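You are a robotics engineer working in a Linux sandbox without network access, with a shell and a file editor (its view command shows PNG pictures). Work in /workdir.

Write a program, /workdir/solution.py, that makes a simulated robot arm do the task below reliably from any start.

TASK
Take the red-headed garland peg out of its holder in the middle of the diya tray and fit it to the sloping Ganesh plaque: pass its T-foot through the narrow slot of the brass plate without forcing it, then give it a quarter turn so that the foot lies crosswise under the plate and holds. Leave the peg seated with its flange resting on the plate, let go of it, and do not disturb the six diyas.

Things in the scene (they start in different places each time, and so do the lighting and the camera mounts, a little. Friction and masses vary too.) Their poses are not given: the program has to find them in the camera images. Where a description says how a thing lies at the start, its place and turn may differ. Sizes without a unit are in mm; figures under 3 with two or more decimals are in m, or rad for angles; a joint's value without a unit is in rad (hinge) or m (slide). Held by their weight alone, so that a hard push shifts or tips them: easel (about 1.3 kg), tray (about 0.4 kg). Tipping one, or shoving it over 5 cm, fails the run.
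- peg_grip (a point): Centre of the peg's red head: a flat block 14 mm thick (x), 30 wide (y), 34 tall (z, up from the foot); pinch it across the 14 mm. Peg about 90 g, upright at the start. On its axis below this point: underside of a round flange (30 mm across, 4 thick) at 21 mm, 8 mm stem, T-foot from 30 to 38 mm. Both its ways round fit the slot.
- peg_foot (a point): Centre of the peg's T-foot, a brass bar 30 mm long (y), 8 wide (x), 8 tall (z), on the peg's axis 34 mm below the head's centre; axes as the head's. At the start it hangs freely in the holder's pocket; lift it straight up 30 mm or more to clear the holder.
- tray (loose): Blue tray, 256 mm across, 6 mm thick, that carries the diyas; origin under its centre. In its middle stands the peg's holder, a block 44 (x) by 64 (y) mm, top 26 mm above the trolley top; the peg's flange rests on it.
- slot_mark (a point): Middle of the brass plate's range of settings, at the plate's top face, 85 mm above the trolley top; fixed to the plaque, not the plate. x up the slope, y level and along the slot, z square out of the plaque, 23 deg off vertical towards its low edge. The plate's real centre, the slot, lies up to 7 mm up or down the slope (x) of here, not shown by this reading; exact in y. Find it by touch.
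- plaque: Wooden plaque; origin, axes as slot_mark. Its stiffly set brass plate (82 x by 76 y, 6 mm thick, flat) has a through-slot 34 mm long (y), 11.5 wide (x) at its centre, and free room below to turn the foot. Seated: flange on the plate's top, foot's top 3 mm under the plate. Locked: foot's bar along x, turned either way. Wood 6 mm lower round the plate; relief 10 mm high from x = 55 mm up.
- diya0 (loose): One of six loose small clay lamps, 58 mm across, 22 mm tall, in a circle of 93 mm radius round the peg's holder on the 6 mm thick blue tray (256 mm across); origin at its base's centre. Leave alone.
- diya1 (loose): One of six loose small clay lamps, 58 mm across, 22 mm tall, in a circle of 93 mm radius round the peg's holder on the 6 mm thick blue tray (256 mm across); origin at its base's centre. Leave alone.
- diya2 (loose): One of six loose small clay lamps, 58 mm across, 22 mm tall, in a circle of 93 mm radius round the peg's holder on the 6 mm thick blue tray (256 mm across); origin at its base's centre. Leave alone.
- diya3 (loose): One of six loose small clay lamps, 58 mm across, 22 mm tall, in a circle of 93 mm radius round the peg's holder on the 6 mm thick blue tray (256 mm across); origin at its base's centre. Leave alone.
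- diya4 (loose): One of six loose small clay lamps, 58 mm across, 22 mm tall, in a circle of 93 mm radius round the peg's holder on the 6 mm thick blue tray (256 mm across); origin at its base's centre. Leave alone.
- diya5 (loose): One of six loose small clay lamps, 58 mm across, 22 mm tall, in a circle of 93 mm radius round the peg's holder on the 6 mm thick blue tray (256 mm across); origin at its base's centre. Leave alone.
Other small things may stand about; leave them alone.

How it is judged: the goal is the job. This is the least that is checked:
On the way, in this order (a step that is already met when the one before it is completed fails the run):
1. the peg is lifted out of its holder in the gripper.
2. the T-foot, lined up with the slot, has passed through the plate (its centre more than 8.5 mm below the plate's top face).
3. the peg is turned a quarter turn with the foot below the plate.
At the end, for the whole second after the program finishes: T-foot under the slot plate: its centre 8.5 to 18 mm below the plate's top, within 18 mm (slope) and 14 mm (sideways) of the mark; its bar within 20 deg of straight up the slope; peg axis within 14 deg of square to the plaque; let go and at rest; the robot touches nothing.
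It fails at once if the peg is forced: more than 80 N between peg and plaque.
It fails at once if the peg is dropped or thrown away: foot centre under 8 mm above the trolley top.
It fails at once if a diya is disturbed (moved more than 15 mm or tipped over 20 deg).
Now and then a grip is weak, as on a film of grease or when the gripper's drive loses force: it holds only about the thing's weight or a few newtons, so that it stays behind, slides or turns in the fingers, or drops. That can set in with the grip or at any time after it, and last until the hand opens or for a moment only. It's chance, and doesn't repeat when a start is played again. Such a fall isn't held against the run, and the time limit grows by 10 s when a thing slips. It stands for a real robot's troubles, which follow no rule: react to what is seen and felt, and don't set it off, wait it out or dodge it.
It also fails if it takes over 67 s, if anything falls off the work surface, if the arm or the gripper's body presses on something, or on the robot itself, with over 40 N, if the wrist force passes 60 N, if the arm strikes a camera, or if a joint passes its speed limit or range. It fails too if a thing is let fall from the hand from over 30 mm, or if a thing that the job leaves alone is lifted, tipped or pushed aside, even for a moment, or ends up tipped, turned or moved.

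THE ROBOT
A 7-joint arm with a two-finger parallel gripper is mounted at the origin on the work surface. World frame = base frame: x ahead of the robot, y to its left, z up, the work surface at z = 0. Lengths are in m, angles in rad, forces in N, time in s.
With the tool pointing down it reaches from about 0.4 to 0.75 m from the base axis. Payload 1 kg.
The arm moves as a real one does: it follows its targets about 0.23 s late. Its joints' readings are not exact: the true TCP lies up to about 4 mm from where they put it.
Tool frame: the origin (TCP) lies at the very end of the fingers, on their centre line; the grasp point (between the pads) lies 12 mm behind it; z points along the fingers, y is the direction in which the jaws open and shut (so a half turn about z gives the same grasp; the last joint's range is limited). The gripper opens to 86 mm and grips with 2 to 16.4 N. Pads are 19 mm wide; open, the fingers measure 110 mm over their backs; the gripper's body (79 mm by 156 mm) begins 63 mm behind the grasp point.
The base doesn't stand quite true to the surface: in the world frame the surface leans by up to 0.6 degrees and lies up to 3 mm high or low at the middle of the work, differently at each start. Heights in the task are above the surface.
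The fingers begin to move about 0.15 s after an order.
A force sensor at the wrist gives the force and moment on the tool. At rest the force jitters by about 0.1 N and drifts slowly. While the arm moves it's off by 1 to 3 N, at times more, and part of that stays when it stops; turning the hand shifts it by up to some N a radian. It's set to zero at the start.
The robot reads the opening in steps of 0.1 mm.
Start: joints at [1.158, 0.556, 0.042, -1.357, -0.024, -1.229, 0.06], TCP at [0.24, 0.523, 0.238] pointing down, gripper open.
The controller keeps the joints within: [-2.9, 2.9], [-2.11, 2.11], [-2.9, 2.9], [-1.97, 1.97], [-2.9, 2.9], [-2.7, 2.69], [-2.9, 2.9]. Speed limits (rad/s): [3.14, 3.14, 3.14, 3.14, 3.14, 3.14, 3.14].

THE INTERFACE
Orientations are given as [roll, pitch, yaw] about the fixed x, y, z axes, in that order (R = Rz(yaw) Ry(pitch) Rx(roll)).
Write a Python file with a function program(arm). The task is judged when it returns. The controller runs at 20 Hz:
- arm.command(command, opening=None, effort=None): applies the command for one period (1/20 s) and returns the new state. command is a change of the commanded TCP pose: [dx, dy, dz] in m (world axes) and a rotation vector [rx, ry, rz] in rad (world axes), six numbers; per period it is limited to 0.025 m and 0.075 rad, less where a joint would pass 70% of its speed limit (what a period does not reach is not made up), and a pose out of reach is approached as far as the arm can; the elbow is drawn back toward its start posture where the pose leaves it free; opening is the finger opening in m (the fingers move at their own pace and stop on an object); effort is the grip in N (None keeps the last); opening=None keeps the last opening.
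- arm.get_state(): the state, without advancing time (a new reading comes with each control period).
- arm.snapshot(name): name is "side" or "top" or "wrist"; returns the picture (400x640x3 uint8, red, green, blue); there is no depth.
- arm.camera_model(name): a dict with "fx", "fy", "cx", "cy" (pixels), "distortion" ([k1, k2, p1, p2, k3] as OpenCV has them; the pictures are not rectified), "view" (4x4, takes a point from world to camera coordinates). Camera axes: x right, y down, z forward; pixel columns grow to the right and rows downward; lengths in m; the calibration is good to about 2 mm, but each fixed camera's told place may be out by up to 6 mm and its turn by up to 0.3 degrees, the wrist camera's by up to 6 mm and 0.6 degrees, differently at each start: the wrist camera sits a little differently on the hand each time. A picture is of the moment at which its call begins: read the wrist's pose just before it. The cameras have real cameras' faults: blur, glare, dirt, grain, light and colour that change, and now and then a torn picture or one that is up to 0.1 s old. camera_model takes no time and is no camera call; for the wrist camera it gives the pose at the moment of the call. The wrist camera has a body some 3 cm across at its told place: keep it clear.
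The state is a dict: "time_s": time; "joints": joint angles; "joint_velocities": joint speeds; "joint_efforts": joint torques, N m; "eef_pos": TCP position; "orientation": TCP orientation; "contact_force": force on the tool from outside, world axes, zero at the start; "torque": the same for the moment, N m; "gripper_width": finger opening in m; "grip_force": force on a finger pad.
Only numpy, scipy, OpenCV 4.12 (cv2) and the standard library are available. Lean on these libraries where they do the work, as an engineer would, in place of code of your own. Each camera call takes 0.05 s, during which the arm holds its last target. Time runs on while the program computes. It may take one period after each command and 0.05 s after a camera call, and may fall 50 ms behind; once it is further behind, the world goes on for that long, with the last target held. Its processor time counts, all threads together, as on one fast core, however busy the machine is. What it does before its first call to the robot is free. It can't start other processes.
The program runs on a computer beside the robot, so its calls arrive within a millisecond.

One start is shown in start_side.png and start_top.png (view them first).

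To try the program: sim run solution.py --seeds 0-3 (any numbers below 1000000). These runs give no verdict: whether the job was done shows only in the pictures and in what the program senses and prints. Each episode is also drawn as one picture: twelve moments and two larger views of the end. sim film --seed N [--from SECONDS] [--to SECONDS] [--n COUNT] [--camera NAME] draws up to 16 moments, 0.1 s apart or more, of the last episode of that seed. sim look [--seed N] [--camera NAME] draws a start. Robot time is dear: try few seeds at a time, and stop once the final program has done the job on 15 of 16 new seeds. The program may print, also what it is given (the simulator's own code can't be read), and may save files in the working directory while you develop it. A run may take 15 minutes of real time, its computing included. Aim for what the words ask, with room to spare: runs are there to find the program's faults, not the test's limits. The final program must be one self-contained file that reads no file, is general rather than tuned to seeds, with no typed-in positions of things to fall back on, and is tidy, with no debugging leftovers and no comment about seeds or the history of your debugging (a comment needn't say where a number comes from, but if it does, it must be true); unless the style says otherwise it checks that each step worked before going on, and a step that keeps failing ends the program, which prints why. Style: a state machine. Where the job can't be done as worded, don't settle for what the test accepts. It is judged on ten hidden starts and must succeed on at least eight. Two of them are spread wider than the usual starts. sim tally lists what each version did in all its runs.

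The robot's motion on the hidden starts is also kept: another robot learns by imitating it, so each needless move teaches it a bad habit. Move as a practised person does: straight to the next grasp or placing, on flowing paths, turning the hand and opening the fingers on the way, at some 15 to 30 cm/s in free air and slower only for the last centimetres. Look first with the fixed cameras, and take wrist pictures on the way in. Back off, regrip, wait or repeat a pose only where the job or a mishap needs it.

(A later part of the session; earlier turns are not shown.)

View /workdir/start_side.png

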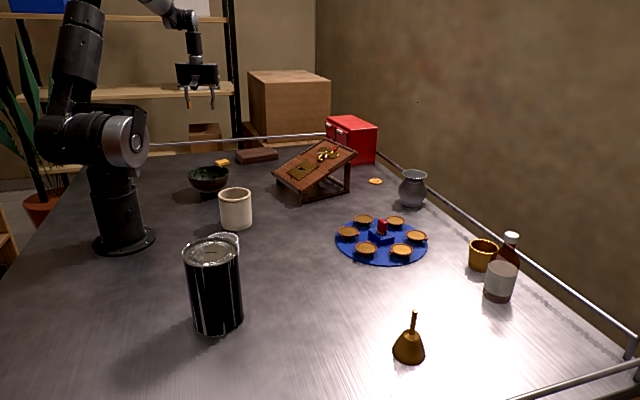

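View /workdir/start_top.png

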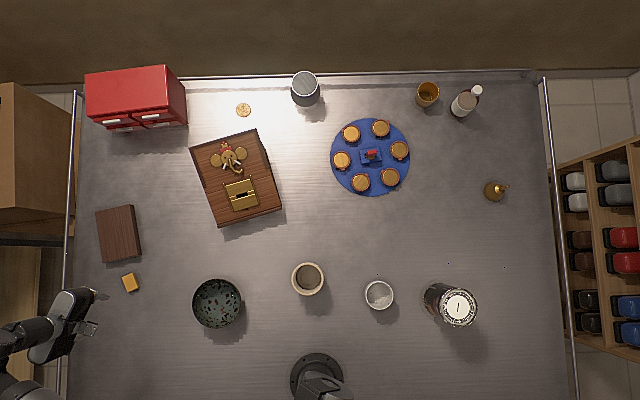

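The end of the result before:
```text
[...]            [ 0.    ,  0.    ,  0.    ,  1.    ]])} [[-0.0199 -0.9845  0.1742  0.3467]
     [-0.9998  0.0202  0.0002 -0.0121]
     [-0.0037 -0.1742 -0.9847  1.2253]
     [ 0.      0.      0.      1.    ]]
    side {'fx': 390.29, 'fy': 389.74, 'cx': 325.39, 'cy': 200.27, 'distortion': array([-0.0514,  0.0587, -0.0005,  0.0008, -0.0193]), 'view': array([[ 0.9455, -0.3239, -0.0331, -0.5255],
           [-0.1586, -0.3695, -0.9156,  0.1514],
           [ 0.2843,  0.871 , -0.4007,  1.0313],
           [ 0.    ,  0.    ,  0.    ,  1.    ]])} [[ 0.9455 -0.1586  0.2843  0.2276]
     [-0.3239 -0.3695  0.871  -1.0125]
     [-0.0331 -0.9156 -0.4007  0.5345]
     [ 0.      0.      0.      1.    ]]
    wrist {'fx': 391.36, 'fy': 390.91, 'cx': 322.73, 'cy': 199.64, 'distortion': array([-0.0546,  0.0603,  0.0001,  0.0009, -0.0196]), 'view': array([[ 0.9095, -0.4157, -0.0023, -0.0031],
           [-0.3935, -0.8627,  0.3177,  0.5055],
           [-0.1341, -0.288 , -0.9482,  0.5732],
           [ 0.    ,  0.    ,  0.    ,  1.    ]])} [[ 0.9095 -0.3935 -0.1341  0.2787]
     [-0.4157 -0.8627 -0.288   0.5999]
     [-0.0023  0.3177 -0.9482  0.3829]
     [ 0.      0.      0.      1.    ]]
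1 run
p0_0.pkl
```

```bash
cd /workdir; ls pics; python3 -c "
import cv2,numpy as np,pickle
from scipy.spatial.transform import Rotation as R
np.set_printoptions(precision=4,suppress=True)
d=pickle.load(open('data/p0_0.pkl','rb'))
s=d['state'];T=np.eye(4);T[:3,:3]=R.from_euler('xyz',s['orientation']).as_matrix();T[:3,3]=s['eef_pos']
print(np.linalg.inv(T)@np.linalg.inv(d['wrist'][0]['view']))
t=d['top'][1][0]
cv2.imwrite('m.png',np.vstack([np.hstack(d['wrist'][1][::2]),cv2.resize(t[90:230,190:414],(1280,800),interpolation=cv2.INTER_CUBIC)])[...,::-1])"
```

View /workdir/m.png

```text
look_1.png
look_2.png
look_3.png
look_4.png
look_5.png
look_6.png
look_7.png
look_8.png
[[ 0.0003 -0.9483 -0.3173  0.0865]
 [ 1.      0.0002  0.0004  0.0045]
 [-0.0003 -0.3173  0.9483 -0.1447]
 [ 0.      0.      0.      1.    ]]
```

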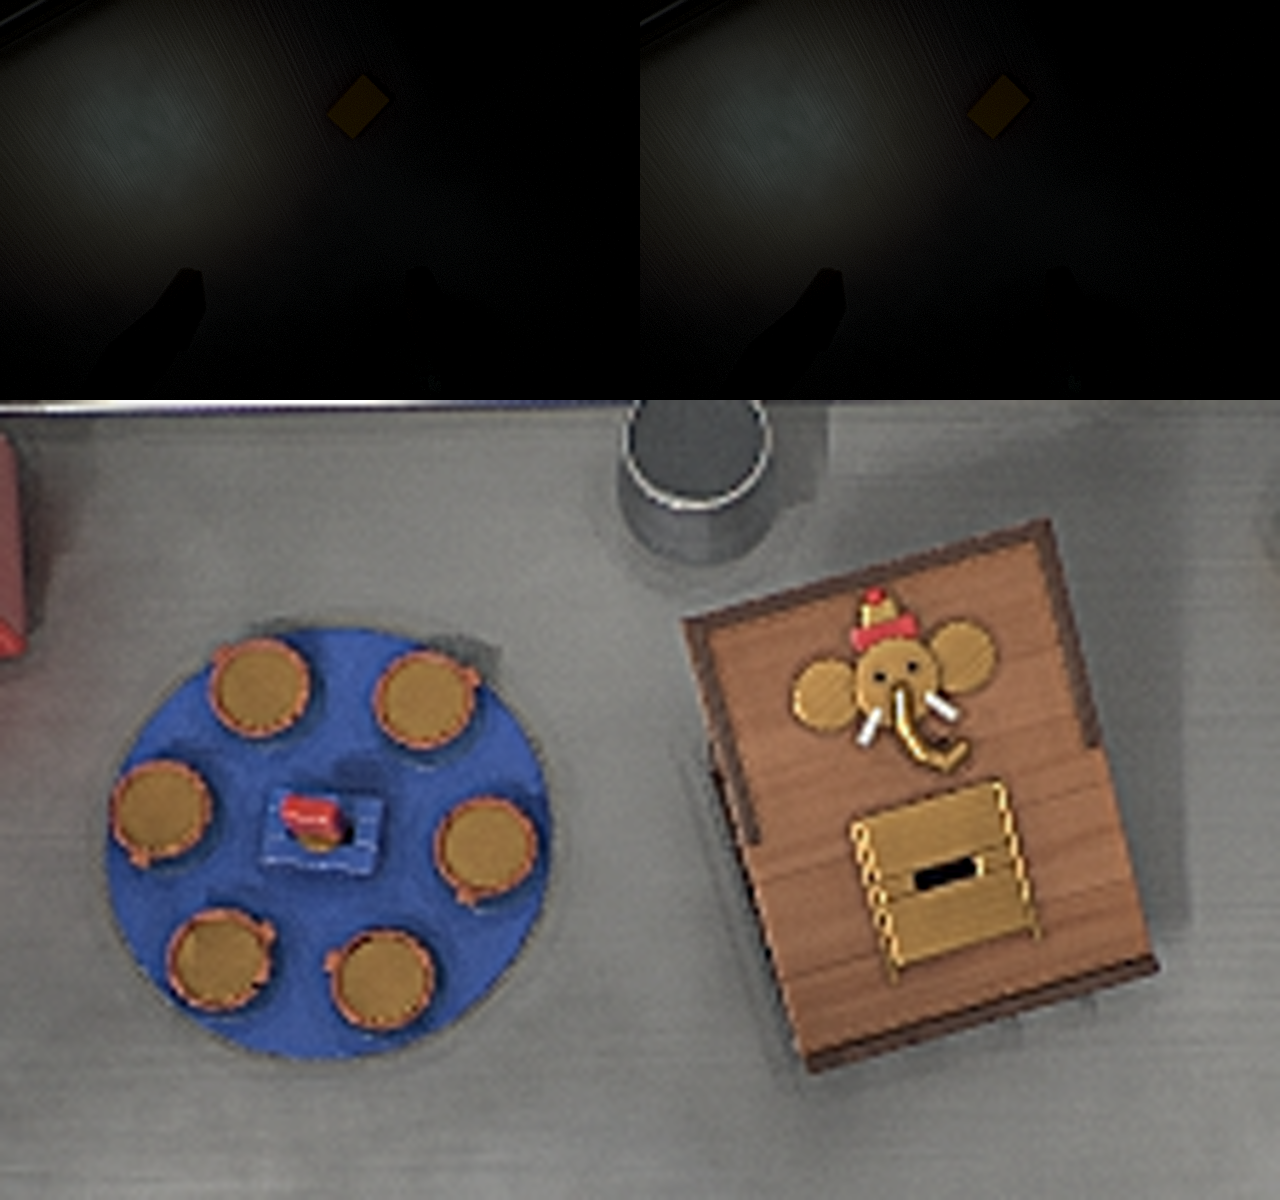

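```bash
cd /workdir; mkdir -p tops; time (for s in $(seq 100 159); do p=$(sim look --seed $s --camera top | awk '{print $2}'); cp $p tops/$s.png; done); python3 -c "
import cv2,numpy as np
I=[cv2.imread(f'tops/{i}.png')[70:280,150:480] for i in range(100,160)]
for k in range(2): cv2.imwrite(f'm{k}.png',np.vstack([np.hstack(I[i:i+5]) for i in range(30*k,30*k+30,5)]))"
```

View /workdir/m0.png

View /workdir/m1.png

```text

real	3m3.493s
user	0m1.753s
sys	0m0.492s
```

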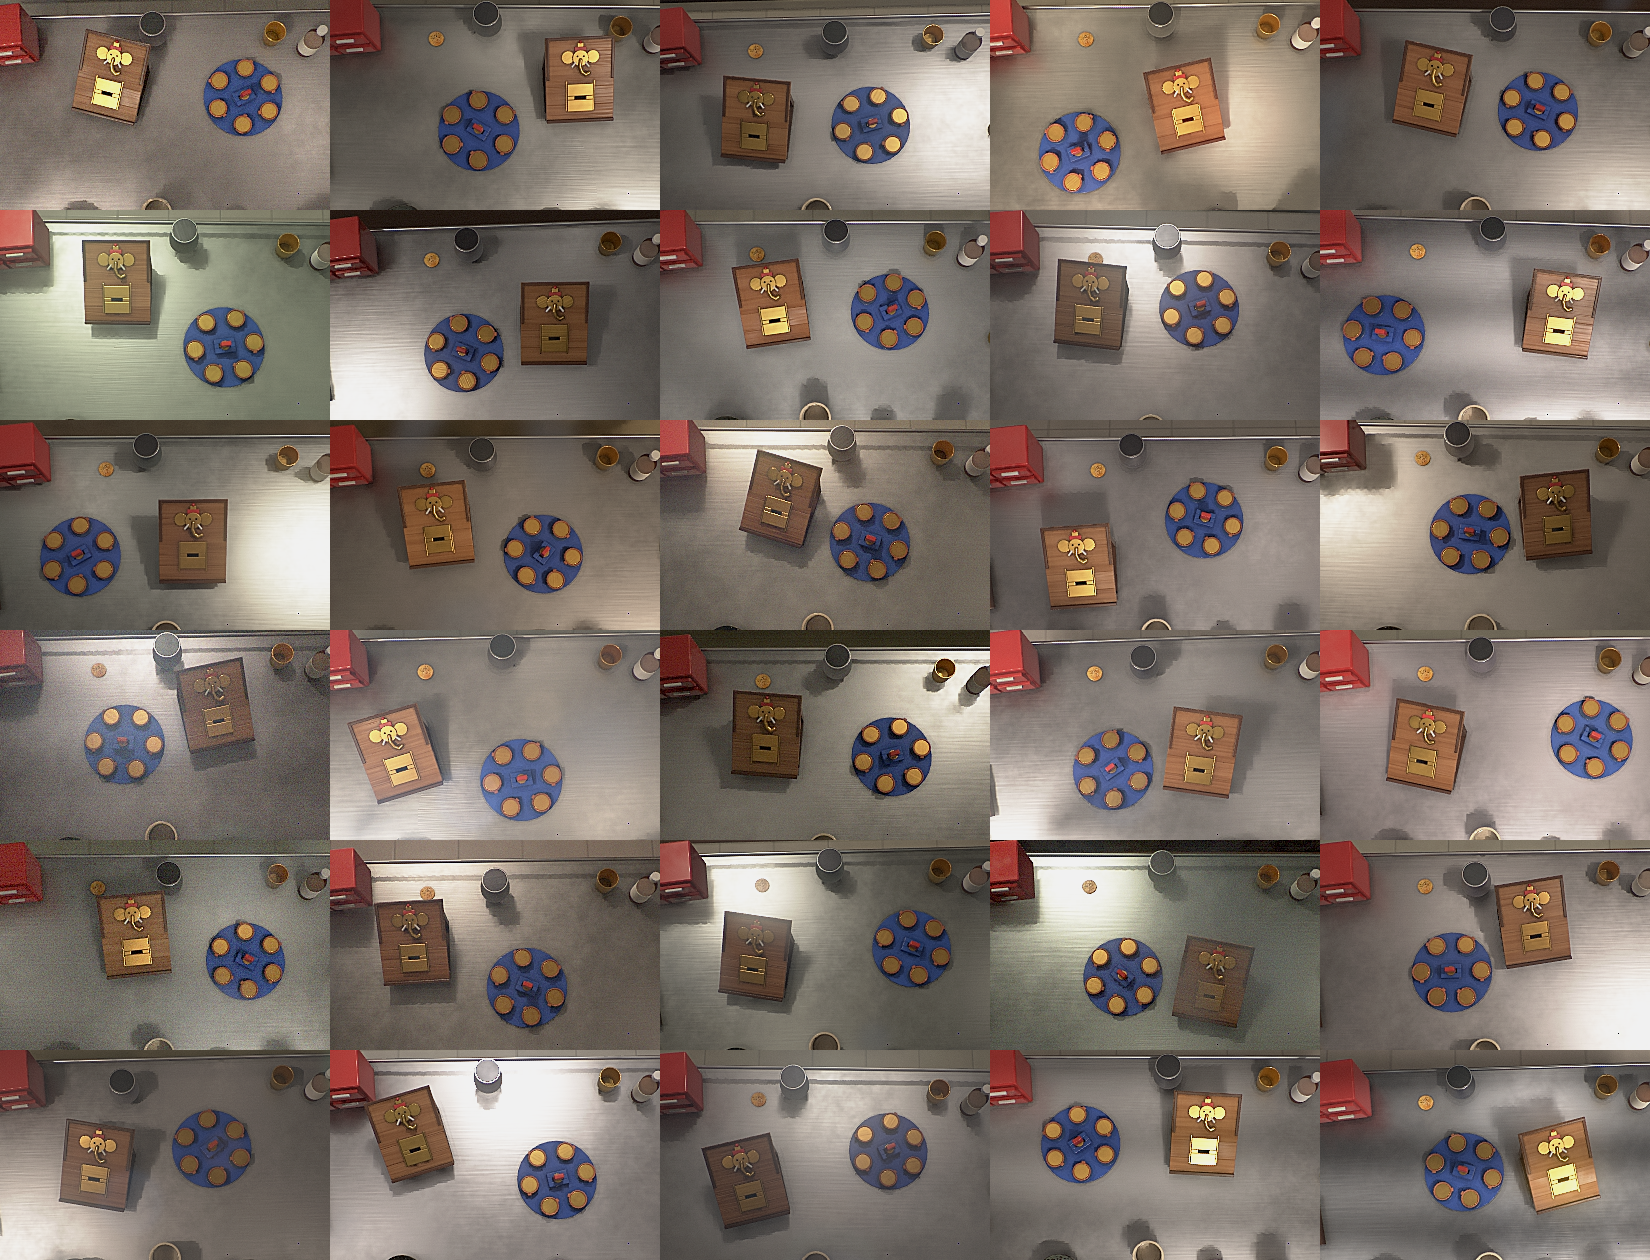

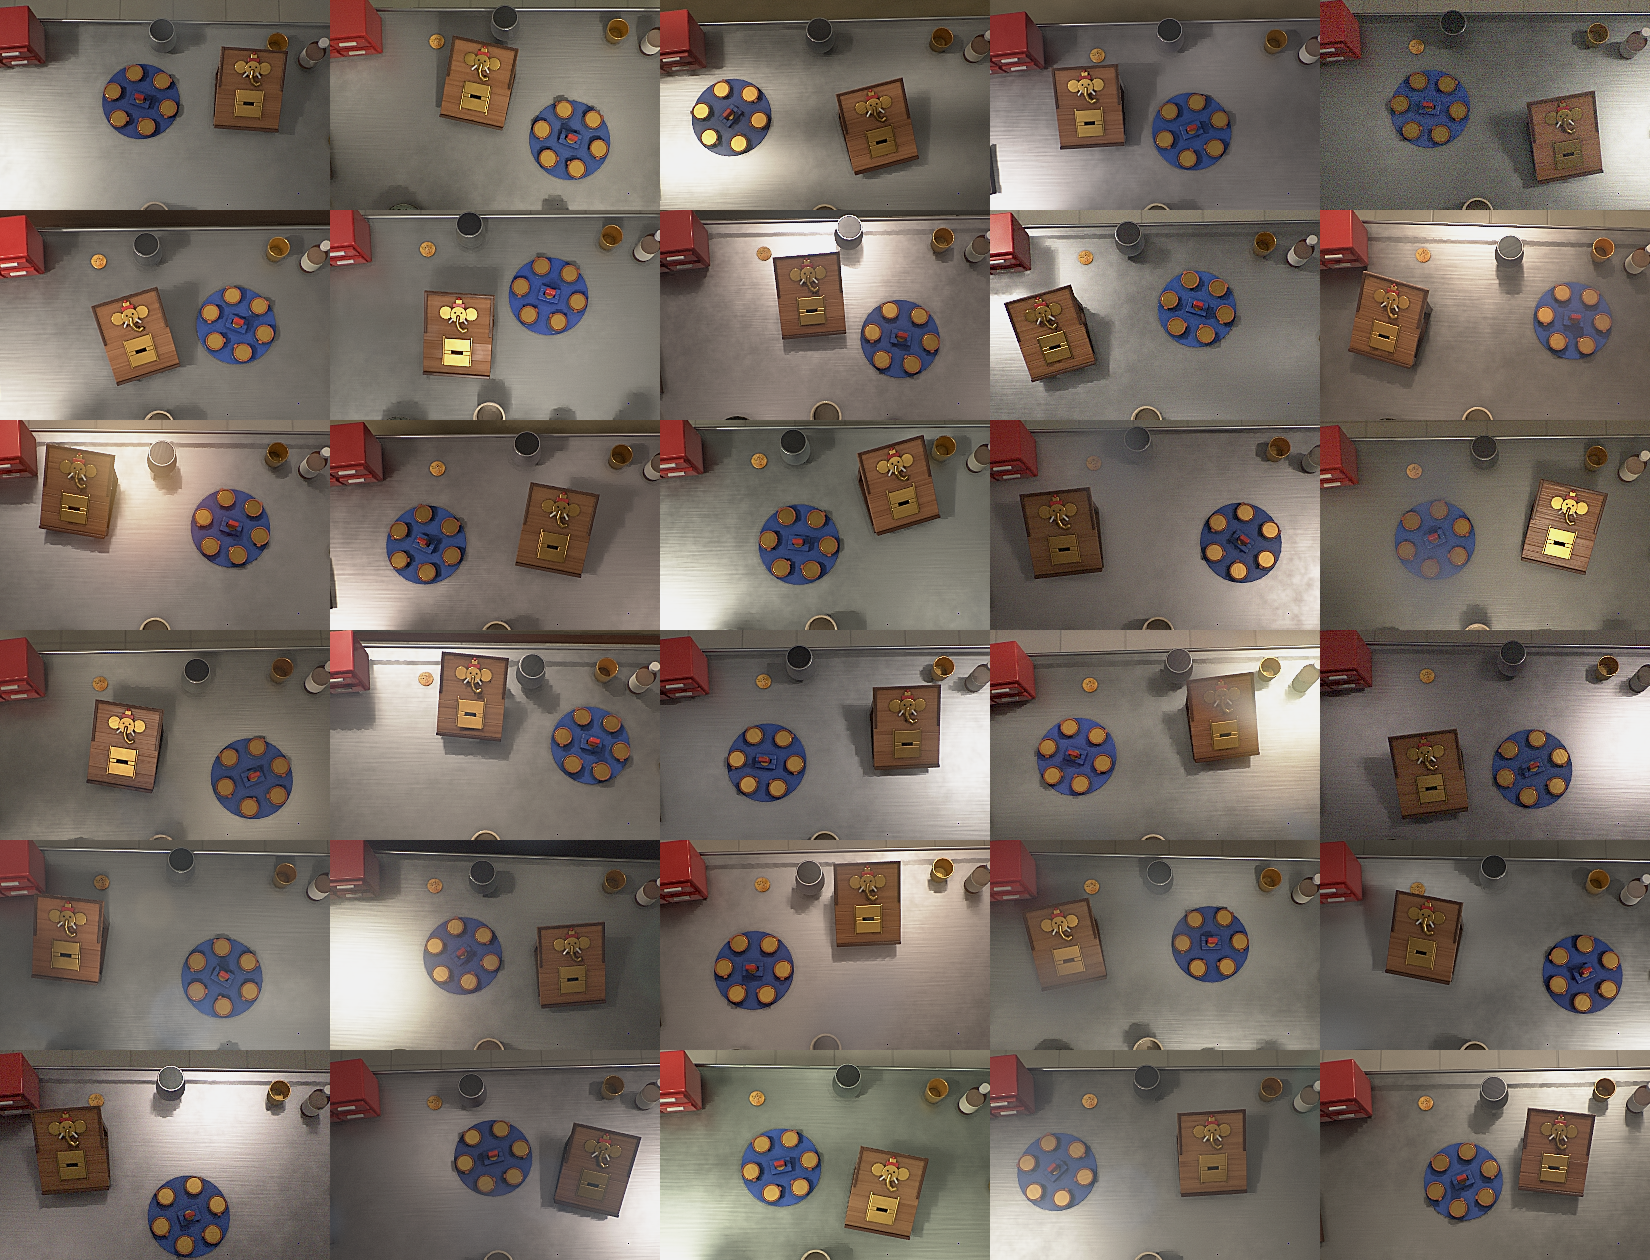

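```bash
cd /workdir; cat > t0.py <<'E'
import cv2,numpy as np,pickle
from scipy.spatial.transform import Rotation as R
np.set_printoptions(precision=4,suppress=True)
d=pickle.load(open('data/p0_0.pkl','rb'));m,I=d['top']
K=np.array([[m['fx'],0,m['cx']],[0,m['fy'],m['cy']],[0,0,1]]);C=np.linalg.inv(m['view'])
def ray(u,v):
    u=(u+.5)/1280*224-.5+190;v=(v-400+.5)/800*140-.5+90
    p=cv2.undistortPoints(np.array([[[u,v]]]),K,m['distortion'])[0,0];return C[:3,:3]@np.r_[p,1]
def hit(uv,p,n):
    r=ray(*uv);return C[:3,3]+r*((p-C[:3,3])@n)/(r@n)
z=np.array([0,0,1.])
print('peg',hit((311,808),z*.064,z),'tray',hit((329,845),z*.006,z))
s=hit((948,873),z*.085,z);print('slot',s)
for yaw in (14,15,16,17):
  Rp=R.from_euler('yz',[-23,yaw],degrees=True).as_matrix()
  print(yaw,[ (Rp.T@(hit(c,s-Rp[:,2]*.003,Rp[:,2])-s))[:2] for c in [(683,620),(1048,518),(1160,968),(808,1075)]])
E
python3 t0.py
```

```text
peg [0.6788 0.2252 0.064 ] tray [0.6734 0.2265 0.006 ]
slot [ 0.63   -0.1179  0.085 ]
14 [array([0.1624, 0.1035]), array([ 0.166 , -0.0925]), array([-0.0811, -0.1015]), array([-0.0879,  0.0982])]
15 [array([0.164 , 0.1009]), array([ 0.1645, -0.0953]), array([-0.0829, -0.1003]), array([-0.0862,  0.0996])]
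16 [array([0.1657, 0.0983]), array([ 0.1629, -0.0981]), array([-0.0847, -0.0992]), array([-0.0844,  0.101 ])]
17 [array([0.1673, 0.0956]), array([ 0.1613, -0.1009]), array([-0.0865, -0.098 ]), array([-0.0825,  0.1024])]
```

```bash
cd /workdir; cat > probe1.py <<'E'
import numpy as np, pickle
from scipy.spatial.transform import Rotation as R
def program(arm):
    s=arm.get_state(); cur=[s['eef_pos'].copy(),R.from_euler('xyz',s['orientation'])]
    log=[];pics=[]
    def step(p,r,**k):
        s=arm.command(np.r_[p-cur[0],(r*cur[1].inv()).as_rotvec()],**k);cur[:]=p,r;log.append((p,r.as_matrix(),s))
    def go(p,r,T,**k):
        p0,r0=cur;n=int(T*20);w=(r*r0.inv()).as_rotvec()
        for i in range(1,n+1):
            u=i/n;u=u*u*(3-2*u);step(p0+(np.array(p)-p0)*u,R.from_rotvec(w*u)*r0,**k)
        for i in range(10):step(*cur)
    def pic():
        s=arm.get_state();m=arm.camera_model('wrist');pics.append((s,m,arm.snapshot('wrist')))
    dn=lambda y:R.from_euler('xyz',[180,0,y],degrees=True)
    P=np.array([.676,.226,0]);z=np.array([0,0,1.])
    pic()
    go(P+z*.2,dn(82),2.5,opening=.05);pic()
    go(P+z*.13,dn(82),.6);pic()
    go(P+z*.085,dn(82),.5);pic()
    go(P+z*.038,dn(82),.7);pic()
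    go(P+z*.038,dn(82),.7,opening=0.,effort=16.4);pic()
    go(P+z*.15,dn(82),.9);pic()
    Rp=R.from_euler('yz',[-23,15.5],degrees=True);S=np.array([.63,-.118,.085]);n=Rp.apply(z)
    go(S+n*.12,Rp*dn(90),2);pic()
    go(S+n*.07,Rp*dn(90),.6);pic()
    go(S+n*.042,Rp*dn(90),.6);pic()
    pickle.dump((log,pics),open('data/p1.pkl','wb'))
E
sim run probe1.py --seeds 1; python3 -c "
import cv2,numpy as np,pickle
log,pics=pickle.load(open('data/p1.pkl','rb'))
I=[p[2][...,::-1] for p in pics[1:]]
cv2.imwrite('m.png',np.vstack([np.hstack(I[i:i+3]) for i in range(0,9,3)]))"
```

View /workdir/m.png

```text
seed 1: ran (15.4 s)
  peaks (forces smoothed over 0.04 s; joint_speed as a share of its limit): {'wrist_N': 2.94, 'joint_speed': 0.31}
seed 1 drawn, picture: /workdir/pics/film_2_1.png
1 run
```

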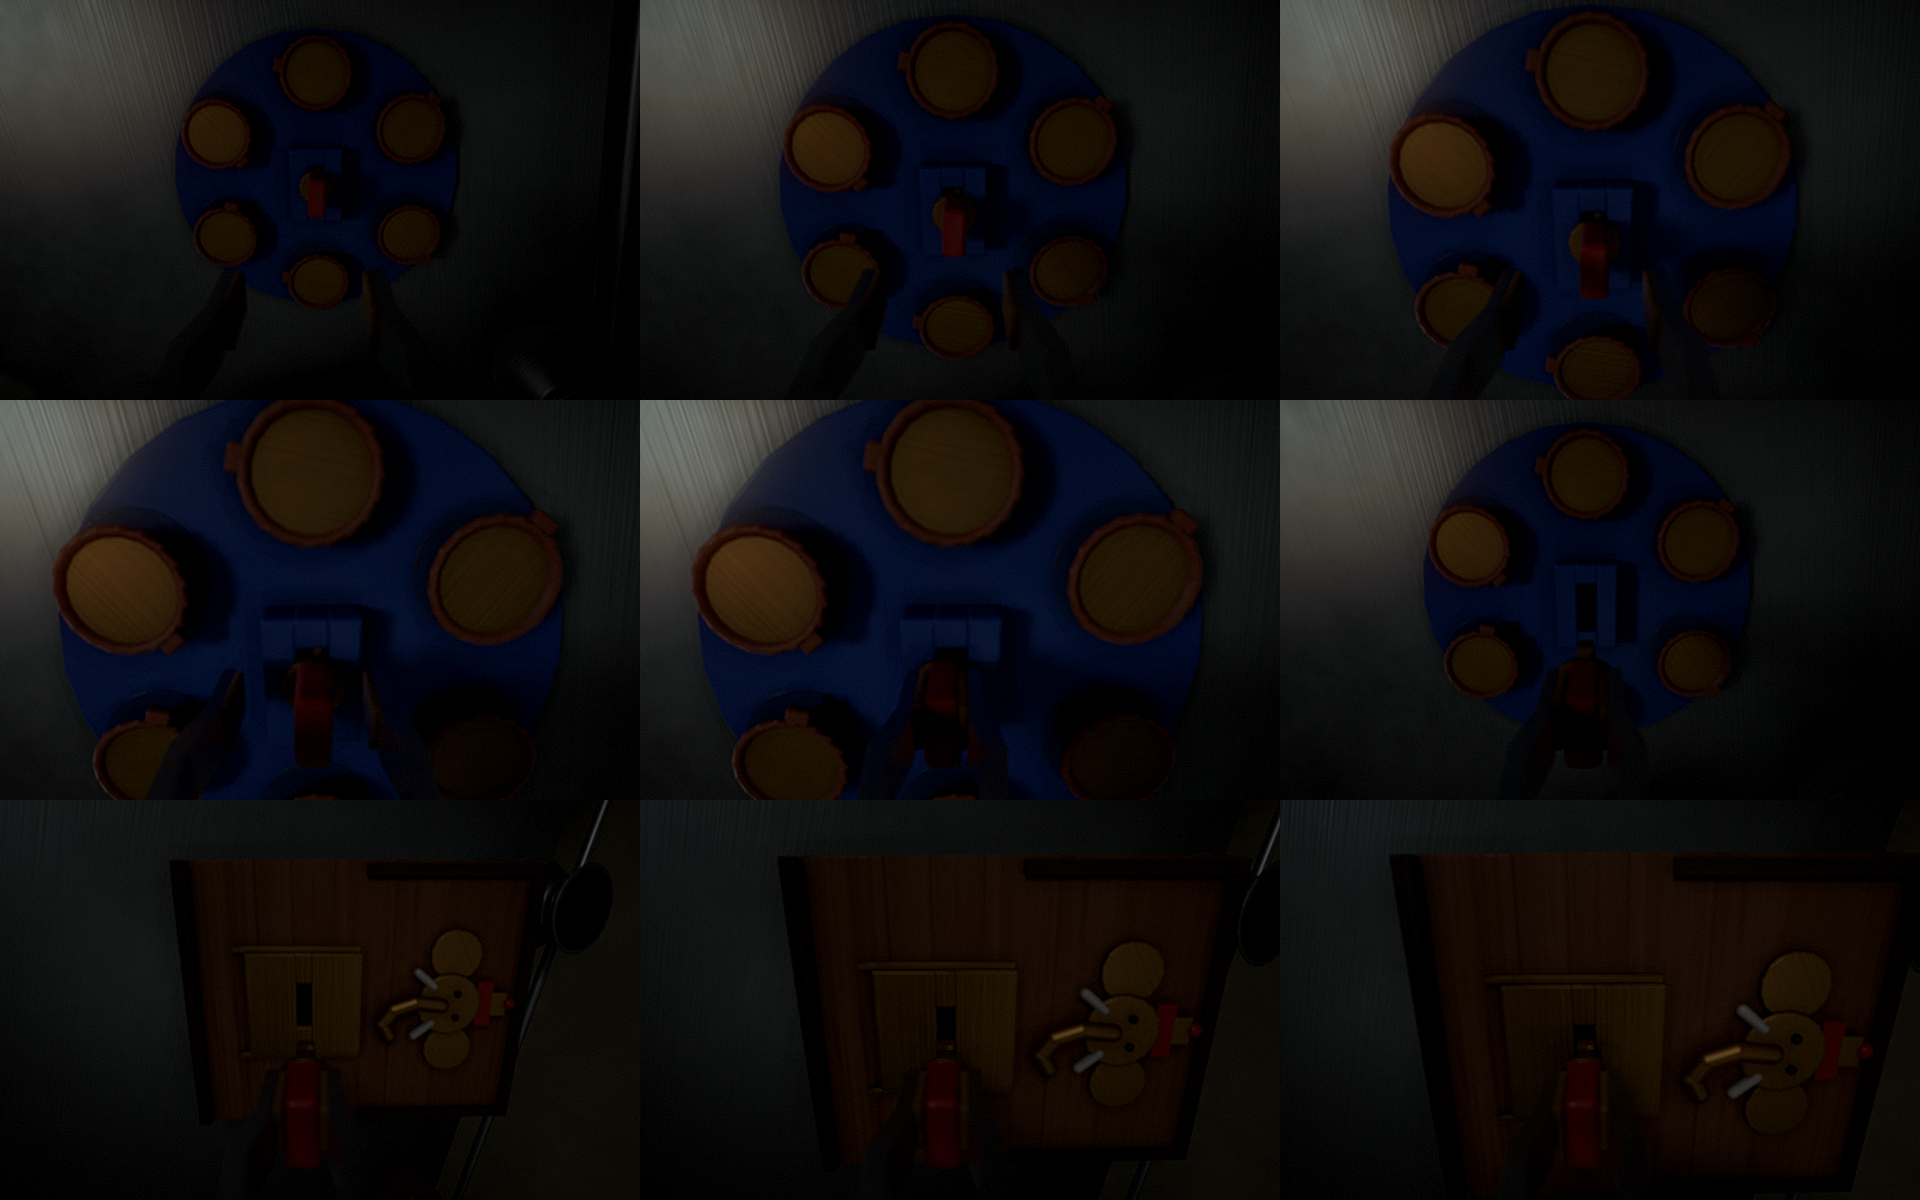

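```bash
cd /workdir; cat > t1.py <<'E'
import cv2,numpy as np,pickle
from scipy.spatial.transform import Rotation as R
np.set_printoptions(precision=2,suppress=True,linewidth=200)
log,pics=pickle.load(open('data/p1.pkl','rb'))
g=lambda i:(np.clip(i/70.,0,1)**.6*255).astype(np.uint8)
I=[cv2.resize(g(pics[k][2][130:380,215:395,::-1]),None,fx=2.6,fy=2.6,interpolation=cv2.INTER_CUBIC) for k in (2,3,4,6,7,8,9,5)]
cv2.imwrite('m.png',np.vstack([np.hstack(I[i:i+4]) for i in range(0,8,4)]))
for p,r,s in log[::4]:
    print('%.2f'%s['time_s'],p*1e3,(s['eef_pos']-p)*1e3,np.degrees((R.from_euler('xyz',s['orientation'])*R.from_matrix(r).inv()).as_rotvec()),s['contact_force'],s['torque'],'%.1f %.1f'%(s['gripper_width']*1e3,s['grip_force']))
print(log[-1][2]['joints'],pics[4][0]['joints'])
E
python3 t1.py; for s in 2 3 4 5 6 7 8 9 10 11 12 13; do p=$(sim look --seed $s --camera wrist | awk '{print $2}'); cp $p data/w$s.png; done; python3 -c "
import cv2,numpy as np
I=[cv2.resize(cv2.imread(f'data/w{i}.png'),(400,250)) for i in range(2,14)]
cv2.imwrite('m0.png',np.vstack([np.hstack(I[i:i+4]) for i in range(0,12,4)]))"
```

View /workdir/m.png

View /workdir/m0.png

```text
0.10 [238.77 522.88 238.15] [-0.48  0.38  0.1 ] [ 0.01 -0.   -0.02] [0.19 0.05 0.1 ] [0. 0. 0.] 85.5 0.0
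0.30 [250.51 514.91 237.13] [-11.99   8.29   1.37] [ 0.04  0.01 -0.26] [-0.56  0.2   0.08] [0.02 0.03 0.  ] 74.3 0.0
0.50 [275.7  497.81 234.93] [-24.62  19.84   4.36] [ 0.33 -0.15 -0.66] [-0.31  1.4   0.98] [0.02 0.02 0.  ] 50.9 0.0
0.70 [311.64 473.4  231.79] [-34.64  25.84   4.51] [ 0.1  -0.23 -1.25] [ 0.16  0.34 -1.08] [ 0.01  0.02 -0.  ] 50.0 0.0
0.90 [355.65 443.52 227.95] [-43.27  32.2    5.61] [ 0.07 -0.33 -1.58] [-0.17  0.62 -0.1 ] [ 0.01 -0.    0.  ] 50.0 0.0
1.10 [405.05 409.98 223.64] [-49.88  36.24   9.47] [ 0.28 -0.47 -1.86] [-1.75  0.35  0.12] [0.01 0.02 0.  ] 50.0 0.0
1.30 [457.13 374.62 219.1 ] [-54.17  36.35   8.95] [ 0.16 -0.37 -2.25] [-0.8   0.11  1.85] [0.01 0.01 0.01] 50.0 0.0
1.50 [509.21 339.25 214.55] [-53.48  35.53   9.33] [ 0.15 -0.49 -2.55] [-0.09 -0.03 -0.34] [-0.01  0.01 -0.  ] 50.0 0.0
1.70 [558.6  305.71 210.24] [-51.55  33.99   9.03] [ 0.08 -0.49 -2.45] [-1.13 -0.55 -0.58] [-0.01  0.   -0.  ] 50.0 0.0
1.90 [602.61 275.83 206.4 ] [-46.53  30.18   8.37] [ 0.   -0.47 -2.25] [0.52 0.87 1.41] [-0.01  0.01 -0.  ] 50.0 0.0
2.10 [638.56 251.42 203.27] [-38.51  24.18   7.34] [-0.06 -0.45 -1.93] [ 0.21  0.48 -0.05] [-0. -0.  0.] 50.0 0.0
2.30 [663.74 234.32 201.07] [-27.58  16.1    5.91] [-0.12 -0.41 -1.52] [1.59 0.65 0.22] [-0.01 -0.    0.  ] 50.0 0.0
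2.50 [675.48 226.35 200.05] [-13.74   5.96   4.13] [-0.15 -0.38 -1.02] [0.95 0.65 0.16] [-0.02 -0.01 -0.01] 50.0 0.0
2.70 [676. 226. 200.] [-1.76 -1.42  2.19] [-0.11 -0.3  -0.46] [ 0.31 -0.36  0.47] [-0.01 -0.01  0.  ] 50.0 0.0
2.90 [676. 226. 200.] [0.33 0.13 0.91] [ 0.01 -0.19 -0.05] [-0.05  0.37 -0.09] [0.01 0.02 0.01] 50.0 0.0
3.15 [676.   226.   198.62] [ 1.06 -0.18  1.86] [ 0.01 -0.16 -0.02] [0.16 0.3  0.2 ] [ 0.01  0.01 -0.  ] 50.0 0.0
3.35 [676.   226.   173.67] [ 3.31  0.4  25.28] [ 0.15 -0.49 -0.03] [-0.18 -0.41  0.61] [ 0.01 -0.03  0.01] 50.0 0.0
3.55 [676.   226.   140.94] [ 2.09  1.7  33.37] [ 0.11 -0.25  0.23] [-0.43  0.79 -0.79] [ 0.02  0.03 -0.  ] 50.0 0.0
3.75 [676. 226. 130.] [ 1.93 -0.09 14.84] [ 0.05 -0.09  0.14] [ 1.75  0.53 -0.4 ] [ 0.01  0.01 -0.  ] 50.0 0.0
3.95 [676. 226. 130.] [ 2.23 -2.28  2.95] [-0.01 -0.15 -0.07] [-0.09 -0.15 -0.61] [-0.    0.   -0.01] 50.0 0.0
4.15 [676. 226. 130.] [ 2.09 -1.65  1.28] [ 0.02 -0.21 -0.1 ] [0.35 0.14 0.13] [0.   0.01 0.  ] 50.0 0.0
4.40 [676.   226.   120.28] [ 1.67 -0.58 10.09] [ 0.02 -0.21 -0.04] [-0.04  0.29  0.61] [ 0.01  0.01 -0.  ] 50.0 0.0
4.60 [676.   226.    94.72] [ 1.88 -0.41 24.8 ] [ 0.03 -0.26 -0.04] [ 1.07 -0.15  1.11] [ 0.01  0.01 -0.01] 50.0 0.0
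4.80 [676. 226.  85.] [ 0.71 -0.52 11.55] [-0.02 -0.02 -0.03] [0.24 0.29 0.3 ] [0.01 0.01 0.  ] 50.0 0.0
5.00 [676. 226.  85.] [ 1.12 -0.55  2.11] [-0.01 -0.1  -0.04] [-0.09 -0.2   0.24] [0.   0.01 0.  ] 50.0 0.0
5.20 [676. 226.  85.] [ 1.52 -0.48  1.03] [ 0.01 -0.19 -0.04] [0.12 0.34 0.12] [ 0.  0. -0.] 50.0 0.0
5.45 [676.   226.    79.45] [ 1.53 -0.52  5.96] [ 0.01 -0.19 -0.04] [0.12 0.17 0.19] [0.01 0.   0.01] 50.0 0.0
5.65 [676.  226.   61.5] [ 1.75 -0.44 17.52] [ 0.03 -0.23 -0.04] [ 0.62  0.28 -0.25] [0.01 0.   0.01] 50.0 0.0
5.85 [676.   226.    43.55] [ 1.14 -0.33 18.56] [ 0.03 -0.11 -0.06] [0.11 0.35 0.01] [ 0.01  0.01 -0.01] 50.0 0.0
6.05 [676. 226.  38.] [ 0.63 -0.17  7.43] [ 0.06 -0.02 -0.08] [ 0.56 -0.24  0.44] [-0.    0.02 -0.01] 50.0 0.0
6.25 [676. 226.  38.] [ 1.   -0.02  1.53] [ 0.1  -0.09 -0.09] [0.05 0.58 0.35] [0.   0.01 0.02] 50.0 0.0
6.45 [676. 226.  38.] [ 1.36 -0.2   0.79] [ 0.06 -0.16 -0.07] [ 0.08  0.18 -0.02] [-0.    0.    0.01] 50.0 0.0
6.70 [676. 226.  38.] [ 1.34 -0.42  0.43] [ 0.03 -0.16 -0.06] [-0.01  0.13  0.1 ] [ 0.    0.01 -0.01] 50.0 0.0
6.90 [676. 226.  38.] [ 1.43 -0.45  0.34] [ 0.02 -0.18 -0.06] [ 0.19  0.27 -0.03] [ 0.03 -0.05 -0.01] 21.4 0.3
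7.10 [676. 226.  38.] [ 1.45 -0.48  0.51] [ 0.02 -0.17 -0.06] [0.   0.26 1.31] [ 0.01  0.09 -0.  ] 13.9 16.3
7.30 [676. 226.  38.] [ 1.44 -0.48  0.52] [ 0.02 -0.18 -0.06] [0.   0.14 0.56] [ 0.01  0.04 -0.  ] 13.9 16.3
7.50 [676. 226.  38.] [ 1.44 -0.48  0.51] [ 0.01 -0.18 -0.05] [0.04 0.34 1.12] [-0.01  0.05  0.  ] 13.9 16.3
7.70 [676. 226.  38.] [ 1.47 -0.59  0.51] [-0.01 -0.19 -0.07] [0.22 0.27 0.78] [ 0.05  0.04 -0.01] 13.9 16.3
7.95 [676.  226.   46.3] [ 1.48 -0.57 -7.8 ] [-0.03 -0.19 -0.05] [0.11 0.3  1.73] [0.03 0.06 0.  ] 13.9 16.3
8.15 [676.   226.    75.64] [ -2.61  -2.89 -35.91] [-0.37  0.53 -0.02] [ 1.98 -0.55 -2.27] [ 0.02 -0.28  0.03] 13.9 16.3
8.35 [676.   226.   112.36] [  0.19  -3.23 -39.55] [-0.44  0.06 -0.07] [-0.5   0.43 -0.77] [0.   0.   0.01] 13.9 16.3
8.55 [676.  226.  141.7] [  0.57  -0.77 -32.74] [-0.31 -0.12  0.06] [-0.35  1.31 -1.13] [ 0.04  0.02 -0.02] 13.9 16.3
8.75 [676. 226. 150.] [  1.04   0.14 -12.22] [-0.17 -0.24  0.06] [ 0.75  0.13 -0.49] [0.01 0.02 0.  ] 13.9 16.3
8.95 [676. 226. 150.] [ 0.77 -0.01 -2.42] [-0.05 -0.12  0.01] [-0.02  0.21 -1.14] [0.01 0.01 0.01] 13.9 16.3
9.15 [676. 226. 150.] [ 0.87 -0.44 -0.78] [ 0.   -0.07 -0.05] [ 0.35  0.3  -0.86] [ 0.01  0.   -0.  ] 13.9 16.3
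9.40 [674.54 220.28 150.73] [ 2.51  5.23 -0.66] [ 0.02  0.26 -0.39] [ 0.07  0.35 -1.53] [0.01 0.   0.  ] 13.9 16.3
9.60 [668.6  197.07 153.69] [ 8.16 24.8  -1.02] [ 0.2   1.04 -1.14] [ 0.23  1.45 -0.45] [ 0.06 -0.01 -0.  ] 13.9 16.3
9.80 [659.11 159.94 158.42] [11.91 40.31 -3.27] [ 0.11  2.12 -2.06] [ 0.53 -0.22  0.93] [0.02 0.03 0.01] 13.9 16.3
10.00 [647.15 113.19 164.38] [15.5  51.82 -3.93] [ 0.08  2.83 -2.74] [ 1.19  1.32 -1.16] [ 0.03  0.08 -0.01] 13.9 16.3
10.20 [633.83  61.09 171.03] [17.91 58.08 -3.93] [ 0.06  3.24 -3.17] [0.35 1.01 1.02] [0.01 0.11 0.01] 13.9 16.3
10.40 [620.23   7.93 177.81] [18.77 59.61 -3.52] [ 0.06  3.38 -3.3 ] [ 0.89  0.4  -1.39] [-0.01  0.16  0.  ] 13.9 16.3
10.60 [607.45 -42.03 184.18] [17.65 52.94 -2.48] [-0.13  3.22 -3.44] [ 2.08  0.04 -1.04] [-0.04  0.22 -0.01] 13.9 16.3
10.80 [596.59 -84.5  189.59] [15.04 44.55 -1.37] [-0.16  2.79 -3.09] [-1.33  2.24 -1.33] [-0.02  0.24  0.  ] 13.9 16.3
11.00 [ 588.74 -115.21  193.51] [11.26 31.8   0.22] [-0.22  2.04 -2.43] [-0.16 -1.11 -0.2 ] [-0.06  0.29 -0.  ] 13.9 16.3
11.20 [ 584.99 -129.87  195.38] [ 6.41 14.77  2.38] [-0.27  0.97 -1.46] [-0.33  0.45 -0.05] [-0.1   0.33 -0.01] 13.9 16.3
11.40 [ 584.82 -130.53  195.46] [ 2.33 -0.49  4.34] [-0.28 -0.05 -0.56] [ 0.29 -0.12 -1.1 ] [-0.09  0.33 -0.02] 13.9 16.3
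11.60 [ 584.82 -130.53  195.46] [2.33 0.36 3.89] [-0.06 -0.37  0.02] [-0.23  0.69 -0.6 ] [-0.05  0.32  0.01] 13.9 16.3
11.85 [ 585.19 -130.43  194.55] [ 0.93 -0.89  3.71] [ 0.02 -0.36 -0.03] [-0.23  0.01  0.03] [-0.1   0.32 -0.  ] 13.9 16.3
12.05 [ 591.9  -128.57  178.15] [-5.85 -2.04 15.01] [ 0.09 -0.09 -0.03] [ 0.34  0.25 -0.37] [-0.06  0.33 -0.  ] 13.9 16.3
12.25 [ 600.7  -126.13  156.63] [-8.6  -2.39 20.63] [0.14 0.01 0.  ] [-0.27  1.08 -0.45] [-0.07  0.34  0.01] 13.9 16.3
12.45 [ 603.64 -125.31  149.44] [-3.34 -0.98  8.83] [0.17 0.03 0.02] [ 0.39  0.45 -0.43] [-0.06  0.32  0.  ] 13.9 16.3
12.65 [ 603.64 -125.31  149.44] [ 0.42 -0.5   1.58] [ 0.11 -0.08 -0.01] [ 0.15  0.62 -0.21] [-0.06  0.32  0.  ] 13.9 16.3
12.85 [ 603.64 -125.31  149.44] [ 1.28 -0.61  0.84] [ 0.07 -0.16 -0.03] [ 0.1   0.7  -0.37] [-0.07  0.33  0.  ] 13.9 16.3
13.10 [ 605.29 -124.85  145.41] [-0.14 -1.08  4.46] [ 0.06 -0.17 -0.03] [-0.07  0.44 -0.4 ] [-0.07  0.32 -0.  ] 13.9 16.3
13.30 [ 610.22 -123.49  133.36] [-3.03 -1.95 11.89] [ 0.06 -0.19 -0.03] [ 0.32  1.04 -0.08] [-0.07  0.33 -0.  ] 13.9 16.3
13.50 [ 613.98 -122.44  124.17] [-2.78 -1.51  9.88] [ 0.1  -0.1  -0.02] [-0.43  0.47 -0.66] [-0.07  0.32 -0.01] 13.9 16.3
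13.70 [ 614.19 -122.39  123.66] [ 0.07 -0.52  2.05] [ 0.12 -0.06 -0.01] [-0.06  0.32 -1.41] [-0.06  0.33  0.01] 13.9 16.3
13.90 [ 614.19 -122.39  123.66] [ 1.24 -0.63  0.8 ] [ 0.08 -0.15 -0.03] [ 0.11  0.61 -0.72] [-0.07  0.32 -0.  ] 13.9 16.3
[-0.35  0.6   0.13 -1.7   0.25 -0.51 -2.29] [ 0.29  1.03  0.14 -1.01 -0.14 -1.1  -1.  ]
```

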